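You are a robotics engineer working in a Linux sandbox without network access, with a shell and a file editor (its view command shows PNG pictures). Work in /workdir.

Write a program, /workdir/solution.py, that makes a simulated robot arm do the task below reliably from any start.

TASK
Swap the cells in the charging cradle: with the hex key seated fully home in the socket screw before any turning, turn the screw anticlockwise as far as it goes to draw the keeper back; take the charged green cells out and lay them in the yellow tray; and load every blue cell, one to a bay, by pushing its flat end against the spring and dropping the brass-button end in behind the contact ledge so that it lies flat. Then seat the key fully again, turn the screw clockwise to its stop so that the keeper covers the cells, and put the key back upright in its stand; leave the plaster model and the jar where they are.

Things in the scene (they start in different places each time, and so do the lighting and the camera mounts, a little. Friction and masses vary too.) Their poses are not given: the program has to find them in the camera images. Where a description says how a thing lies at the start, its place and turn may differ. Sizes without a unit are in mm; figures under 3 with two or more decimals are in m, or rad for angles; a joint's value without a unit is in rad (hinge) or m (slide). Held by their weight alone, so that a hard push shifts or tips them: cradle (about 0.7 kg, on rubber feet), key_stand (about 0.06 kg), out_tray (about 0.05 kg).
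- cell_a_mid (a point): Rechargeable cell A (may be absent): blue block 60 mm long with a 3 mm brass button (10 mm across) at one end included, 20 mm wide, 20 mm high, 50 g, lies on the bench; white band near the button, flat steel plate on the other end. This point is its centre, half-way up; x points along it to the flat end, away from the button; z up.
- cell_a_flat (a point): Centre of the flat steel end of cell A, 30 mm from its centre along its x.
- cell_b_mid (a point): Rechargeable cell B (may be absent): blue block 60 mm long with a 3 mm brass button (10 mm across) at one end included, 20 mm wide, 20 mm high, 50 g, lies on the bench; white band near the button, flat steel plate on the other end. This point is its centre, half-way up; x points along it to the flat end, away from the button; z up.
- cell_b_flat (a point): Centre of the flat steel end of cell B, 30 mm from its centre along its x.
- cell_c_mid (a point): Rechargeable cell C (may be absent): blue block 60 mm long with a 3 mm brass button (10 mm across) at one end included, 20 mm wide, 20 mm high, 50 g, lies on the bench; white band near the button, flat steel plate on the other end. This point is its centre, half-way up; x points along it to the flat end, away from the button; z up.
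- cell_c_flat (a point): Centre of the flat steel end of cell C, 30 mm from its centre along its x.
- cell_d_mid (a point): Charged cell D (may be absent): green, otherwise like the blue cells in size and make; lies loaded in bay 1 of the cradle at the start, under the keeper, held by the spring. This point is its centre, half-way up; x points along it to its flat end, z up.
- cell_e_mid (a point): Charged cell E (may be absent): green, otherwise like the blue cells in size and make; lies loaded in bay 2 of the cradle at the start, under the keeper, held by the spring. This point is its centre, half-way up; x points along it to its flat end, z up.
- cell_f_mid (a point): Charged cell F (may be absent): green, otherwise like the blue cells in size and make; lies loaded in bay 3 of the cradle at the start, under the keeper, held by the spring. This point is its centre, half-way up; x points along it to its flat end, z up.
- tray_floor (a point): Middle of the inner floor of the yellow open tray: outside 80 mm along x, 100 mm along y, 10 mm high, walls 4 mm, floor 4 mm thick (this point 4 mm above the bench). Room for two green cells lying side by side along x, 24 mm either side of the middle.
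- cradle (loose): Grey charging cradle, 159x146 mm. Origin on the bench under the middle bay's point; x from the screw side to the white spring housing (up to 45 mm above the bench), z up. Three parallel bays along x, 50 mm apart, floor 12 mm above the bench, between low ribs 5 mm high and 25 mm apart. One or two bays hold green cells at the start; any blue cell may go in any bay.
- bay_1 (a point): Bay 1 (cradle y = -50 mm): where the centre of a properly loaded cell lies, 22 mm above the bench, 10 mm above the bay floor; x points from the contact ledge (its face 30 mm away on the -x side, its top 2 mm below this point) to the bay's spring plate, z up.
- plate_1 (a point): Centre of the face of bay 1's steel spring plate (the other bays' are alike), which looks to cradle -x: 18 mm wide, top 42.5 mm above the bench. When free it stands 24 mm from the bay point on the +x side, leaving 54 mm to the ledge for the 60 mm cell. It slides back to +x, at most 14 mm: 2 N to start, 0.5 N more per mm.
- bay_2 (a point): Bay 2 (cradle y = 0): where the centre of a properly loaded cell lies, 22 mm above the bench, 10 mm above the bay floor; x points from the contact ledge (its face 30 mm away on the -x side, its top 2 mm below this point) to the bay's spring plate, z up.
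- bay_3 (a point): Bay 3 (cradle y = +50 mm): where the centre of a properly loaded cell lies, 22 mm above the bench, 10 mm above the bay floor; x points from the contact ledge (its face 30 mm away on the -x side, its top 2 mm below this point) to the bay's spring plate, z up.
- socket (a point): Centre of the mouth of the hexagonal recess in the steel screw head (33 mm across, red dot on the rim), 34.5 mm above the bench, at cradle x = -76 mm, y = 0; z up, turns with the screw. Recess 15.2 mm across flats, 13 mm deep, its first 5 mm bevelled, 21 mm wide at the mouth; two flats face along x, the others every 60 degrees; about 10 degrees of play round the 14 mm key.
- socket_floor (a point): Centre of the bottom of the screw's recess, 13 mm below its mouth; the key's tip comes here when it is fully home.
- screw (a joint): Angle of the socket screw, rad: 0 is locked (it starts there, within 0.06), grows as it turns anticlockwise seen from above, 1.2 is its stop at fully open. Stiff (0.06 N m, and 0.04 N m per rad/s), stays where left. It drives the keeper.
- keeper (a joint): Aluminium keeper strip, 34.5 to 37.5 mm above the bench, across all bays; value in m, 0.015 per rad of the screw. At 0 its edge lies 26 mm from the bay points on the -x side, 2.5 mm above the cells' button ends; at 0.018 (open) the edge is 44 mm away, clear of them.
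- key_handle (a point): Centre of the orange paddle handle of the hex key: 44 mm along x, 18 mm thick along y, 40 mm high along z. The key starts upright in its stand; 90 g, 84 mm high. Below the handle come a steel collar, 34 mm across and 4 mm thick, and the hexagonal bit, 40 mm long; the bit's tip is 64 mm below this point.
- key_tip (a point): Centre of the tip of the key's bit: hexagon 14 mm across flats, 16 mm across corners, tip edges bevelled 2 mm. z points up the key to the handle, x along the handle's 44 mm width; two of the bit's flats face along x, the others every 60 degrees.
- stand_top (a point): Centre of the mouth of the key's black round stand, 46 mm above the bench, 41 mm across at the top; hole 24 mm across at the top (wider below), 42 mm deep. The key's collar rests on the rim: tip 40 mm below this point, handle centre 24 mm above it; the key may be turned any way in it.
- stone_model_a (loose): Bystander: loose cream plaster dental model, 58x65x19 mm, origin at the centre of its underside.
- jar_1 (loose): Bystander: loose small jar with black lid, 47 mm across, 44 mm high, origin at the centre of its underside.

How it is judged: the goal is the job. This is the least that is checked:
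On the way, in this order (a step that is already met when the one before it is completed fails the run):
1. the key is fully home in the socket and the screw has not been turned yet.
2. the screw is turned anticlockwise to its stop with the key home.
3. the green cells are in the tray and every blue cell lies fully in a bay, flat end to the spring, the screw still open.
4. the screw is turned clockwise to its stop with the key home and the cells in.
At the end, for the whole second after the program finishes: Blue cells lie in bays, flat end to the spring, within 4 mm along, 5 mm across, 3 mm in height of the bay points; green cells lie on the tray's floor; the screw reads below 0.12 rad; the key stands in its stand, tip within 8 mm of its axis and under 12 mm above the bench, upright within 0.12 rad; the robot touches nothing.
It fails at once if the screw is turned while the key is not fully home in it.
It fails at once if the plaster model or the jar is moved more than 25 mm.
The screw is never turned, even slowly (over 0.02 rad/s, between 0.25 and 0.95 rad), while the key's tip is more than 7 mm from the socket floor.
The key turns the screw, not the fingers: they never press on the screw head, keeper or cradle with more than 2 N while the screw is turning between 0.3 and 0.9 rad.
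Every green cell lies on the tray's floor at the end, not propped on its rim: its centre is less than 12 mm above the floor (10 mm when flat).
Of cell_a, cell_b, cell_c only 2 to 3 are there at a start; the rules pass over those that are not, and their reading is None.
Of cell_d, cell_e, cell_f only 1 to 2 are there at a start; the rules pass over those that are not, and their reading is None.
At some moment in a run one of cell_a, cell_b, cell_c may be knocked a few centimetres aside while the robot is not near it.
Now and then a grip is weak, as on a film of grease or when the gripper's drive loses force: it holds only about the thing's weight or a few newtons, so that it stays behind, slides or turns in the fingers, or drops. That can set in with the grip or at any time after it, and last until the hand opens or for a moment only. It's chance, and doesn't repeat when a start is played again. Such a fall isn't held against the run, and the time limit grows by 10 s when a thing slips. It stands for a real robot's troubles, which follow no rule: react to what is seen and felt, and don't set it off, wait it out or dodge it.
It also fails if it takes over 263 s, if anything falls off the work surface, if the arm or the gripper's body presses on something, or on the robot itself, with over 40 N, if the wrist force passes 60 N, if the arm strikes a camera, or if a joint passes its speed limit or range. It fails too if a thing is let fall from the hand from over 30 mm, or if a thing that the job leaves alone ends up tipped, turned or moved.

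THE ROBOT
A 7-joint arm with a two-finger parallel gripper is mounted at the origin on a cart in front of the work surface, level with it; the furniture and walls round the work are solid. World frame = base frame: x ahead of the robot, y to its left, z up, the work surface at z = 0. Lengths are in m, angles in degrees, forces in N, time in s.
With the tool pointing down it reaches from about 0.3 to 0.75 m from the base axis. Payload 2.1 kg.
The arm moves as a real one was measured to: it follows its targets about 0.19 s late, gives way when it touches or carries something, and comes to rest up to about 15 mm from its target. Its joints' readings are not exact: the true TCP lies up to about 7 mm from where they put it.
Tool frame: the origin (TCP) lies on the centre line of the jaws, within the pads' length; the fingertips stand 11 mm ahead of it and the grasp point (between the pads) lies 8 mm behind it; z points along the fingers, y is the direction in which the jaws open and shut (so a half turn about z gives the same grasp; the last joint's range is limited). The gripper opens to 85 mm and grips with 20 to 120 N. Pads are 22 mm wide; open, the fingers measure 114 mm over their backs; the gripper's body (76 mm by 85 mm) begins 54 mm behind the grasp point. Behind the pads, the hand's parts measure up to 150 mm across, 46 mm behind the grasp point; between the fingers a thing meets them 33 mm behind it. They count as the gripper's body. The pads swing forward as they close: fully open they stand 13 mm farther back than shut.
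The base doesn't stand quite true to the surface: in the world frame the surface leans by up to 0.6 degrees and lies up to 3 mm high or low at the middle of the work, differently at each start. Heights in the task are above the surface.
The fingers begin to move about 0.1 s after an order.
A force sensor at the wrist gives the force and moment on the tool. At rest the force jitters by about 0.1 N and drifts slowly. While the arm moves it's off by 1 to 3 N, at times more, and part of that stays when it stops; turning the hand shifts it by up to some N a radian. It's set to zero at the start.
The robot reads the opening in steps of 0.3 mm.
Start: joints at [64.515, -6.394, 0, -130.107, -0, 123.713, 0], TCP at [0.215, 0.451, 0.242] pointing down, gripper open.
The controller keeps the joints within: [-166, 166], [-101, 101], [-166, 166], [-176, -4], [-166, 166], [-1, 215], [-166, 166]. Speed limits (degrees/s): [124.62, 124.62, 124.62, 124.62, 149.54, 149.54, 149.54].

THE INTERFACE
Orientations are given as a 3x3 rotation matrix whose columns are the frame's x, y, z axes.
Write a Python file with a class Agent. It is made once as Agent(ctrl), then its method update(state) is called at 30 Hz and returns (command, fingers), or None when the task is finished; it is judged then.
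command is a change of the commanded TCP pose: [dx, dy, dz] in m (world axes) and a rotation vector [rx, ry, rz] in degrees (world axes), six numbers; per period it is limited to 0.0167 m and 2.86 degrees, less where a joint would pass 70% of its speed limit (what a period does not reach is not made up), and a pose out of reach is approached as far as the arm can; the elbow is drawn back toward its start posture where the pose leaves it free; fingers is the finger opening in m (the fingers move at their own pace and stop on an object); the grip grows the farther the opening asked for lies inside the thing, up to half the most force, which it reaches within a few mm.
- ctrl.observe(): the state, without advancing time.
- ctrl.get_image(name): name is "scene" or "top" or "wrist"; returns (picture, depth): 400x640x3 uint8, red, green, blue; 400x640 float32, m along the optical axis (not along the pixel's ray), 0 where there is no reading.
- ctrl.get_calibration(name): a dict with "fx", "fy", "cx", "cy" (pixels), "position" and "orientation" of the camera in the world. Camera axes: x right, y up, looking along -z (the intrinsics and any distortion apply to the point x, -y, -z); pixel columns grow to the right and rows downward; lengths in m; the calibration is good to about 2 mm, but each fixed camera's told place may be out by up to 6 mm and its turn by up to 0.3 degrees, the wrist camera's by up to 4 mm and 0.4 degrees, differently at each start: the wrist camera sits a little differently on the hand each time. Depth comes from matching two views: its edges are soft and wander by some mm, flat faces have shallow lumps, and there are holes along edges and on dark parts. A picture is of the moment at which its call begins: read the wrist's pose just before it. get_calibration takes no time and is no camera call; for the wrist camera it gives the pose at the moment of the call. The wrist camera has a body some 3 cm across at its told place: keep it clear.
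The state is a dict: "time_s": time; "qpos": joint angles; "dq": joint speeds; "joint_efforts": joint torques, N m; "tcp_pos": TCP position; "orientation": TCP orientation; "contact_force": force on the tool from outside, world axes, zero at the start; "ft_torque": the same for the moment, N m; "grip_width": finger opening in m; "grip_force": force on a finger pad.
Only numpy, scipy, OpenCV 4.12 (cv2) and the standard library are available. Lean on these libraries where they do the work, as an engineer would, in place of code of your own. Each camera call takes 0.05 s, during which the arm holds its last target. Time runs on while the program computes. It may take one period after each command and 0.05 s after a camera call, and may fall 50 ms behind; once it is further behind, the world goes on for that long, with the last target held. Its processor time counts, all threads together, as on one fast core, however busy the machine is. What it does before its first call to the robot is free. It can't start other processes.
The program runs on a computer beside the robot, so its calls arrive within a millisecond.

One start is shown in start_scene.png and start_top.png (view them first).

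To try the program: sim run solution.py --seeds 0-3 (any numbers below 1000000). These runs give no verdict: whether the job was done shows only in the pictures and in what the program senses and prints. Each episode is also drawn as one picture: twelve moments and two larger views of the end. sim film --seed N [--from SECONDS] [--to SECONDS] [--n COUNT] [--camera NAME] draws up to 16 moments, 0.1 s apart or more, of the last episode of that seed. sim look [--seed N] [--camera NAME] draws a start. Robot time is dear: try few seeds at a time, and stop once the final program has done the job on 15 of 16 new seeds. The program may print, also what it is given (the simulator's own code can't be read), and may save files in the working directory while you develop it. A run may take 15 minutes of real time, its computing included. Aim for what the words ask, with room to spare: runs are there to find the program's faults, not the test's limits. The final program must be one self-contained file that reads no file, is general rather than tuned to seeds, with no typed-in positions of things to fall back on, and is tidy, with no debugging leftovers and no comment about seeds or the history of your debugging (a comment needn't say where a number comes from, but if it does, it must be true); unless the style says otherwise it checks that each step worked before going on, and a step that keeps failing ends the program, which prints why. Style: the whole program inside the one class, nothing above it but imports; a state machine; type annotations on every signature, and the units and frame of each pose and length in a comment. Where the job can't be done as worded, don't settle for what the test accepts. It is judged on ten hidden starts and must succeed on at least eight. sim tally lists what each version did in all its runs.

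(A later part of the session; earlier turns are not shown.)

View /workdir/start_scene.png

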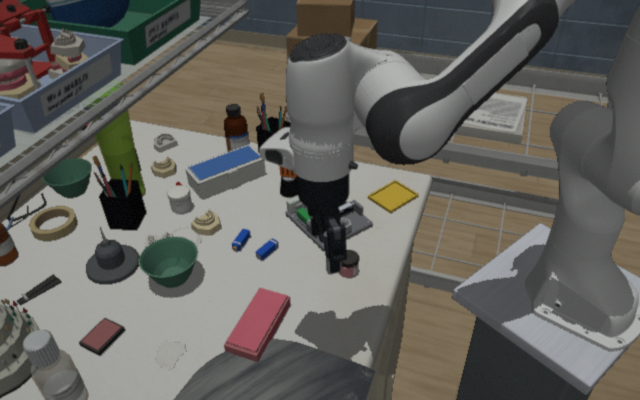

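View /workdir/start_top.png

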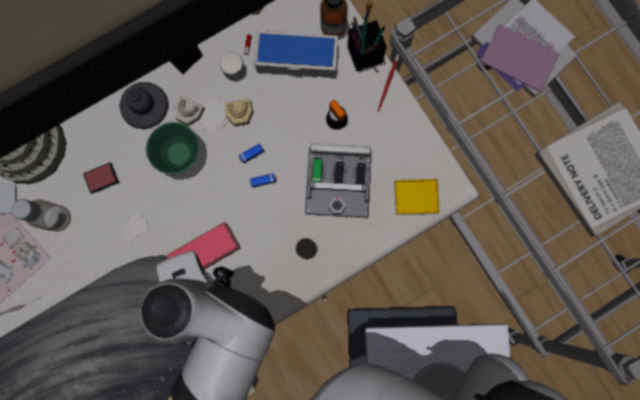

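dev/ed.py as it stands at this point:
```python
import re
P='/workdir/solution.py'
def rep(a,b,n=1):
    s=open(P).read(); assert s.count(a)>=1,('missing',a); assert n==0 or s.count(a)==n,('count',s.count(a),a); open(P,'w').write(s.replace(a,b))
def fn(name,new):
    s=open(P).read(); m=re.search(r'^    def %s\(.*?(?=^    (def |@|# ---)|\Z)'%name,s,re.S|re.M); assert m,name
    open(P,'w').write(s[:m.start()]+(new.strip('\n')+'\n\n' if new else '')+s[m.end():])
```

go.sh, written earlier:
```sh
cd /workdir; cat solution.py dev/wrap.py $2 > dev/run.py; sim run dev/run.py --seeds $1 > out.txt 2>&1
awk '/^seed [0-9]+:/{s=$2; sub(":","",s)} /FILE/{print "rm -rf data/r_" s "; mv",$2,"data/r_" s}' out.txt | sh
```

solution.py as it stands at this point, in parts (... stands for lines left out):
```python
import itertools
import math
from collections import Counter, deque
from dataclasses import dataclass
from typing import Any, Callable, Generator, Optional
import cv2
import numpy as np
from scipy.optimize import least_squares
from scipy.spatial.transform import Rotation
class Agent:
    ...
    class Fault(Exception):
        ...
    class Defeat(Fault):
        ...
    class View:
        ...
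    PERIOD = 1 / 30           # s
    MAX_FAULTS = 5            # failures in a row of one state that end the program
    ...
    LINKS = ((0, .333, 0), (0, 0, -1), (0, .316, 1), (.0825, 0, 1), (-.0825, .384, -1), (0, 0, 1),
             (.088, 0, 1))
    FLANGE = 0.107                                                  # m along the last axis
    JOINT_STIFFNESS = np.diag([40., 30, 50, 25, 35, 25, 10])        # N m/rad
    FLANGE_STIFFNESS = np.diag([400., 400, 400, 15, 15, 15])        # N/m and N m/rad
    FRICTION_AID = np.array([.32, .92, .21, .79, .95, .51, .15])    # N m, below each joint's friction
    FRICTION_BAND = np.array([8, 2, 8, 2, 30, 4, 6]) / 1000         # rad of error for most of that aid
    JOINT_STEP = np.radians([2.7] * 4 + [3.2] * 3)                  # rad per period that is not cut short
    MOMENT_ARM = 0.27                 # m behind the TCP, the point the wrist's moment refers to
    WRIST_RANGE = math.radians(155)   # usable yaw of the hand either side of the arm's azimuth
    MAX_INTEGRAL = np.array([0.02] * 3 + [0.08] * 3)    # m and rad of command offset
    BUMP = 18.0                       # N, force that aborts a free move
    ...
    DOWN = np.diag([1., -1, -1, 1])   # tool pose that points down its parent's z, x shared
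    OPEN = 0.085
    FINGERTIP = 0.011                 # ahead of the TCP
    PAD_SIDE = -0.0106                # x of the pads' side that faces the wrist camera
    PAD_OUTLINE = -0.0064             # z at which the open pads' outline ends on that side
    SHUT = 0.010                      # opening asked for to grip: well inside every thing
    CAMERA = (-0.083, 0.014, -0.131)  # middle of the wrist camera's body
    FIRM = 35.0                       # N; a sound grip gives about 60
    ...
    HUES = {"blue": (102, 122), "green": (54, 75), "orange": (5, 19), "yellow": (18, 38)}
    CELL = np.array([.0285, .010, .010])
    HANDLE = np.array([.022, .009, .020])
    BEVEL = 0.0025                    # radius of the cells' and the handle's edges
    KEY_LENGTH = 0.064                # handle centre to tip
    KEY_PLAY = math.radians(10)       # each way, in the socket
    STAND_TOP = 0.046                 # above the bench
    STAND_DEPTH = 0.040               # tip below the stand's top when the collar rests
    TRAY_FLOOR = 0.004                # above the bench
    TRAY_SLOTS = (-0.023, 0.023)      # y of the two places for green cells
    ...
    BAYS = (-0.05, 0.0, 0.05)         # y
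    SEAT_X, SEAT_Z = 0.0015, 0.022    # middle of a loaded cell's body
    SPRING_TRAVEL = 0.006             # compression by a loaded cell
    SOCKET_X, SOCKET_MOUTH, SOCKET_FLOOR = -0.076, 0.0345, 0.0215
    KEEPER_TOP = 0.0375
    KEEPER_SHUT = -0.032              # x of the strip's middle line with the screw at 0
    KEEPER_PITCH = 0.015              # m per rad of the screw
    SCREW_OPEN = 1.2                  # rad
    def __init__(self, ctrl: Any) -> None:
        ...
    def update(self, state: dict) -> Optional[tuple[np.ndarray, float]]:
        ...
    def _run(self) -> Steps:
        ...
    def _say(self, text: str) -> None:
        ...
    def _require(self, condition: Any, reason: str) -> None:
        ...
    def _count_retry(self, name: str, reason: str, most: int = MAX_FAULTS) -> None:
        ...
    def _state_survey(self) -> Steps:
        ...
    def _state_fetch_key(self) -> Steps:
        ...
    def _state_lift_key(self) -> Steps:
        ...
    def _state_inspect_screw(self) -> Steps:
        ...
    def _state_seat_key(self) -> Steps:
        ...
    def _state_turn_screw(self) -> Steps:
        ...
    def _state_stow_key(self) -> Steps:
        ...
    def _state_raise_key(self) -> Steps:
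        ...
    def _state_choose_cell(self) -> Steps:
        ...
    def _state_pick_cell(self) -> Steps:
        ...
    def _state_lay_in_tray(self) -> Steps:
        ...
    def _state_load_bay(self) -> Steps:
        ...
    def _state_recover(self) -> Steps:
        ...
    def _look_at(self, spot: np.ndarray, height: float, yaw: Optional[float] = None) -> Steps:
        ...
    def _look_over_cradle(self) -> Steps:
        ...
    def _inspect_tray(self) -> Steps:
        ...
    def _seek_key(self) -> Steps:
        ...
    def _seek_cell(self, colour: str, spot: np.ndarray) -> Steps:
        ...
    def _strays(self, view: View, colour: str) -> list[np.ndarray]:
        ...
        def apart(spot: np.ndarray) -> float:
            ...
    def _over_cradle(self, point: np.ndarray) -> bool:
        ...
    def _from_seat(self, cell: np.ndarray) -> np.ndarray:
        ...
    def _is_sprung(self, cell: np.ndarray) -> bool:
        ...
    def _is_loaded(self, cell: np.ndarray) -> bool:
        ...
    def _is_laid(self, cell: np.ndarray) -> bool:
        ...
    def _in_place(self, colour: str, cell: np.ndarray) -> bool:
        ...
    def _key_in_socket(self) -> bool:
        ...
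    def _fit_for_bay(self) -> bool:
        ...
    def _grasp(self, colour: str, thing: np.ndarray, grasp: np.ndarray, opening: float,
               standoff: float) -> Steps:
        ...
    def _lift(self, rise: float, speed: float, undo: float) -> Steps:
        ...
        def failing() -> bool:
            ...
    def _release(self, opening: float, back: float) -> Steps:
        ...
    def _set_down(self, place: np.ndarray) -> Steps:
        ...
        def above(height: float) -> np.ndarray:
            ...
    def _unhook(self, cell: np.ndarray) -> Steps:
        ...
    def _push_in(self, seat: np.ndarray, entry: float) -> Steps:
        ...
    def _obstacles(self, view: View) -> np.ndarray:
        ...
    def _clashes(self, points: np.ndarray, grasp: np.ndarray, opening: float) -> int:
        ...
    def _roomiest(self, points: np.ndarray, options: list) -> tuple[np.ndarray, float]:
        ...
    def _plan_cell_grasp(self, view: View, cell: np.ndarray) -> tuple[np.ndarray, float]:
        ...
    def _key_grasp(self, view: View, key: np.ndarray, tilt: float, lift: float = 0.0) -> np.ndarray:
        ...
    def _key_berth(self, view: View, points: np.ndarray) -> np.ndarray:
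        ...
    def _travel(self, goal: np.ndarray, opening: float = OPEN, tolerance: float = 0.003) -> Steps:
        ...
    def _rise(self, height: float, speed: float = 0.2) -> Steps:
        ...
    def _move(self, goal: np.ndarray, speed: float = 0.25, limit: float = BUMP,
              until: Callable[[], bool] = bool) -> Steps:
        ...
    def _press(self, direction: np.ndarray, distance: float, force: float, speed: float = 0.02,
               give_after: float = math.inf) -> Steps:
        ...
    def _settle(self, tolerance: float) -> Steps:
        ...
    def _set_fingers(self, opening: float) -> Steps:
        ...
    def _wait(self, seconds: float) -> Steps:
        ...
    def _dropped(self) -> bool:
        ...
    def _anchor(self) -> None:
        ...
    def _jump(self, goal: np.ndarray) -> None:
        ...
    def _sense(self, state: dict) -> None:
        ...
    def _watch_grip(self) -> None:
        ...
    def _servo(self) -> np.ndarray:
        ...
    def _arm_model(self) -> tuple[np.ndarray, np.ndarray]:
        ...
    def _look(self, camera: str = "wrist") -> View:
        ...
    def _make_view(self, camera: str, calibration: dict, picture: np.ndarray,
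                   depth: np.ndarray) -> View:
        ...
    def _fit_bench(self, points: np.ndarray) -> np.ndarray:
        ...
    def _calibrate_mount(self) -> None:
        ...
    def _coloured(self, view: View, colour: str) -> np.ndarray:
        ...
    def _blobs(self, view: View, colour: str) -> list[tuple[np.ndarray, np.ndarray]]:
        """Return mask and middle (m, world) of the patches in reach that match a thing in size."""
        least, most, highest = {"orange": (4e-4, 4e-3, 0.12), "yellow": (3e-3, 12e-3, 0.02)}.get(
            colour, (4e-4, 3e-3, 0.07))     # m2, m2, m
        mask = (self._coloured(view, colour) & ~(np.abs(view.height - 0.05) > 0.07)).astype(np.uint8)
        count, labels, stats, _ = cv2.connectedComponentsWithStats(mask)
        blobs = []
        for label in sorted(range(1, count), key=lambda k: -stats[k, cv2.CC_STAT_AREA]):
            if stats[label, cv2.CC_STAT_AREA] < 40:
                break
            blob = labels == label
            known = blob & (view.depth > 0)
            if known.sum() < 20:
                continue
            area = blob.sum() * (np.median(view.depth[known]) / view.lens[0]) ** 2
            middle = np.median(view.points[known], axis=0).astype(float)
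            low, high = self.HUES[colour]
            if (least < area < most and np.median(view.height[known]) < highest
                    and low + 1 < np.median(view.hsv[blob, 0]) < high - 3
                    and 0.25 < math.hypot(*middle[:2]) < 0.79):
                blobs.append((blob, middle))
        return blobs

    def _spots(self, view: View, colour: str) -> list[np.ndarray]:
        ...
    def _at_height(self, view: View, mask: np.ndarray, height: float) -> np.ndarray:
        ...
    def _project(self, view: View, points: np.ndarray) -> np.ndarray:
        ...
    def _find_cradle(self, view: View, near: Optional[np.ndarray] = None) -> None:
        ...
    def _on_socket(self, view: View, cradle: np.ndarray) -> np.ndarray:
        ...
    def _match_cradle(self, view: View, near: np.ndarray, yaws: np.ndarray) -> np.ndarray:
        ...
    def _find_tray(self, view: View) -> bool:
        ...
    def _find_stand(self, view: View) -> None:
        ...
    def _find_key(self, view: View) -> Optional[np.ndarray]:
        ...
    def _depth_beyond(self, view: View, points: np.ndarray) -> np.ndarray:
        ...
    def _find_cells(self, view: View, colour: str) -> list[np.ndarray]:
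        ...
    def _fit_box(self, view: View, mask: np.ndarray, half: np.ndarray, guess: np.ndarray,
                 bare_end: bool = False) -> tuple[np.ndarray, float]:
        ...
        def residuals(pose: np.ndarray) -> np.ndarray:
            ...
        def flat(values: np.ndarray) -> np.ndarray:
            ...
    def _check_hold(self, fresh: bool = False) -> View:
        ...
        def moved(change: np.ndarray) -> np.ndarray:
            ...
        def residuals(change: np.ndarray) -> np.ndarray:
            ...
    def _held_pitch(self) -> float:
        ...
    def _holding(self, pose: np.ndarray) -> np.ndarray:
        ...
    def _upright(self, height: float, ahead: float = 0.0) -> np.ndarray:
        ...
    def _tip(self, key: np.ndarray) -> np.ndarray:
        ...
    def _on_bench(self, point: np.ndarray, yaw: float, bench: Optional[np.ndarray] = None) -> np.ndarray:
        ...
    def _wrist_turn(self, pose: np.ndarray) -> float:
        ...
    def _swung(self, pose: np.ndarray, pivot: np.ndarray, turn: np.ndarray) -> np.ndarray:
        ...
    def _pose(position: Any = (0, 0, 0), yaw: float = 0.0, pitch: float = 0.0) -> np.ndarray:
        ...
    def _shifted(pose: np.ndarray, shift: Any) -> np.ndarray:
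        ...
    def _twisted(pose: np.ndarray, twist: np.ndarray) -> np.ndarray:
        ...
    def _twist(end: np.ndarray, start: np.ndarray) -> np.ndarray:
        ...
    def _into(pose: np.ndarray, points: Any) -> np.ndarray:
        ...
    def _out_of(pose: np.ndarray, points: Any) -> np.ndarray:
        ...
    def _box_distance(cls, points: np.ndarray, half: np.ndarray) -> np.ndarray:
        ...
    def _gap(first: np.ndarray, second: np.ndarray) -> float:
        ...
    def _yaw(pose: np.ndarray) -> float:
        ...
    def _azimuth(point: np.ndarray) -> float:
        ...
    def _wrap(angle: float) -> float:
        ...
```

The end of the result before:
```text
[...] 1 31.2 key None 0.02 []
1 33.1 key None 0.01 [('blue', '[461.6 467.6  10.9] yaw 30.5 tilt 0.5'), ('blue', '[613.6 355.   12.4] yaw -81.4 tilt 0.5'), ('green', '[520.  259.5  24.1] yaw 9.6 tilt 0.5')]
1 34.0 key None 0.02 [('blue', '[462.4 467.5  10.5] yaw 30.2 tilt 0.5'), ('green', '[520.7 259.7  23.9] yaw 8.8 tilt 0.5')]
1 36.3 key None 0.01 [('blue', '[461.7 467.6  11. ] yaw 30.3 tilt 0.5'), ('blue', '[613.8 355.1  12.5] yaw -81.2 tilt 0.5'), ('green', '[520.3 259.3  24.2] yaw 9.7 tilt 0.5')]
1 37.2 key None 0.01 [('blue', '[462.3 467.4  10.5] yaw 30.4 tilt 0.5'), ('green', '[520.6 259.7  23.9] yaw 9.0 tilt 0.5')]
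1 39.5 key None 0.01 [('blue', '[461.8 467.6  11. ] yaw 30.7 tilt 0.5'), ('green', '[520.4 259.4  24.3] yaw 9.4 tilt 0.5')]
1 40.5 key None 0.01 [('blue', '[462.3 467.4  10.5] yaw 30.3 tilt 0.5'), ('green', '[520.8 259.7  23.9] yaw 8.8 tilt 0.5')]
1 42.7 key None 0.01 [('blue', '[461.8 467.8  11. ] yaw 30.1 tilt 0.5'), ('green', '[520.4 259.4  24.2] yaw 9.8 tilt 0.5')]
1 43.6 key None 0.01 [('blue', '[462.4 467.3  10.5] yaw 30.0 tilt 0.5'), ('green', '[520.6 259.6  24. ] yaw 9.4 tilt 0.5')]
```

```bash
cd /workdir/dev; cat > e10.py <<'E'
from ed import *
rep('''        least, most, highest = {"orange": (4e-4, 4e-3, 0.12), "yellow": (3e-3, 12e-3, 0.02)}.get(
            colour, (4e-4, 3e-3, 0.07))     # m2, m2, m''','''        areas, heights = {"orange": ((4e-4, 4e-3), (0.008, 0.12)),                 # m2 and m
                          "yellow": ((3e-3, 12e-3), (-0.01, 0.02))}.get(colour, ((4e-4, 3e-3), (0.003, 0.075)))''')
rep('''            if (least < area < most and np.median(view.height[known]) < highest''','''            if (areas[0] < area < areas[1] and heights[0] < np.median(view.height[known]) < heights[1]''')
E
python3 e10.py; cat > sm.sh <<'E'
grep -vE '^ +[0-9.]+ s  (hold|cradle|[a-z_]+$)|FILE|drawn|printed' /workdir/out.txt
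E
time sh go.sh 0-3; sh sm.sh
```

```text
seed 0: ran (148.14 s, 0.16 s of it while the program computed)
  peaks (forces smoothed over 0.04 s; joint_speed as a share of its limit): {'wrist_N': 8.65, 'joint_speed': 0.52}
      14.2 s  tip [-0.06  0.79  0.33] mm
      18.5 s  turned 89.3 of 76.8 degrees, ending at 0.068 + 0.062 N m give [-6.36 -2.6  -0.09]
      24.1 s  stand moved [-1.38 -0.73] area 1175
      65.5 s  cell at [ 1.63 -0.07  1.05] mm after 2.07
      75.7 s  WEAK True 18.9 w 19.6
      76.3 s  WEAK False 11.4 w 19.6
      77.5 s  pick_cell failed: the grip is weak
     100.7 s  cell at [ 1.59 -0.16  1.12] mm after 2.07
     117.1 s  cell at [1.88 0.03 1.19] mm after 2.07
     130.7 s  tip [-0.07  0.77  0.34] mm
     134.9 s  turned 88.2 of 76.2 degrees, ending at 0.027 + 0.065 N m give [-3.8  -1.24 -0.05]
     140.4 s  stand moved [-1.57  0.84] area 1181
     146.8 s  finished: cells swapped, keeper shut, key in its stand
seed 1: ran (69.38 s, 0.25 s of it while the program computed)
  peaks (forces smoothed over 0.04 s; joint_speed as a share of its limit): {'wrist_N': 7.86, 'joint_speed': 0.44}
      14.0 s  tip [0.06 0.24 0.41] mm
      18.2 s  turned 88.7 of 77.9 degrees, ending at 0.071 + 0.065 N m give [-1.24 -5.06 -0.01]
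      23.7 s  stand moved [-1.38 -0.57] area 1211
      42.3 s  the held thing has moved in the fingers
      46.4 s  lay_in_tray failed: the cell does not lie on the tray's floor
      51.7 s  pick_cell failed: no green cell at the expected place
      55.8 s  pick_cell failed: no green cell at the expected place
      59.9 s  pick_cell failed: no green cell at the expected place
      64.0 s  pick_cell failed: no green cell at the expected place
      68.0 s  pick_cell failed: no green cell at the expected place
      68.0 s  giving up, because pick_cell keeps failing: no green cell at the expected place
seed 2: ran (159.6 s, 0.37 s of it while the program computed)
  peaks (forces smoothed over 0.04 s; joint_speed as a share of its limit): {'wrist_N': 10.36, 'joint_speed': 0.53}
       9.4 s  WEAK True 17.8 w 17.7
       9.8 s  the held thing has moved in the fingers
      10.1 s  WEAK False 2.7 w 18.1
      11.3 s  lift_key failed: the grip is weak
      25.8 s  tip [ 0.56 -0.36  0.68] mm
      30.2 s  turned 89.1 of 75.3 degrees, ending at 0.073 + 0.062 N m give [1.09 2.93 0.04]
      37.0 s  tip [0.21 0.11 0.6 ] mm
      39.3 s  turned 23.3 of 15.8 degrees, ending at 0.030 + 0.065 N m give [-5.48 -6.63 -0.15]
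      43.7 s  stand moved [-1.48 -0.29] area 1217
      70.4 s  WEAK True 27.3 w 19.3
      71.0 s  WEAK False 9.0 w 19.9
      72.2 s  pick_cell failed: the grip is weak
      96.3 s  cell at [ 1.95 -0.09  1.18] mm after 2.07
     115.0 s  cell at [1.75 0.02 1.04] mm after 2.07
     129.2 s  cell at [ 1.47 -0.17  1.07] mm after 2.07
     143.0 s  tip [0.77 0.27 0.66] mm
     147.2 s  turned 88.7 of 76.9 degrees, ending at 0.062 + 0.064 N m give [-5.22 -2.66 -0.11]
     152.4 s  stand moved [-0.7  -0.01] area 1201
     158.2 s  finished: cells swapped, keeper shut, key in its stand
seed 3: ran (131.61 s, 0.19 s of it while the program computed)
  peaks (forces smoothed over 0.04 s; joint_speed as a share of its limit): {'wrist_N': 9.82, 'joint_speed': 0.43}
      14.2 s  tip [2.03 0.68 0.42] mm
      18.5 s  turned 89.0 of 76.8 degrees, ending at 0.068 + 0.061 N m give [-5.24 -1.07 -0.14]
      23.9 s  stand moved [-0.96 -0.36] area 1207
      87.2 s  cell at [ 1.91 -0.1   1.12] mm after 2.07
     101.2 s  cell at [ 1.31 -0.13  1.2 ] mm after 2.03
     114.8 s  tip [0.2  0.53 0.33] mm
     119.1 s  turned 88.4 of 75.4 degrees, ending at 0.065 + 0.061 N m give [-5.12  2.22 -0.14]
     124.4 s  stand moved [-0.64  1.26] area 1196
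     130.3 s  finished: cells swapped, keeper shut, key in its stand
4 run

real	7m40.261s
user	0m0.098s
sys	0m0.025s
```

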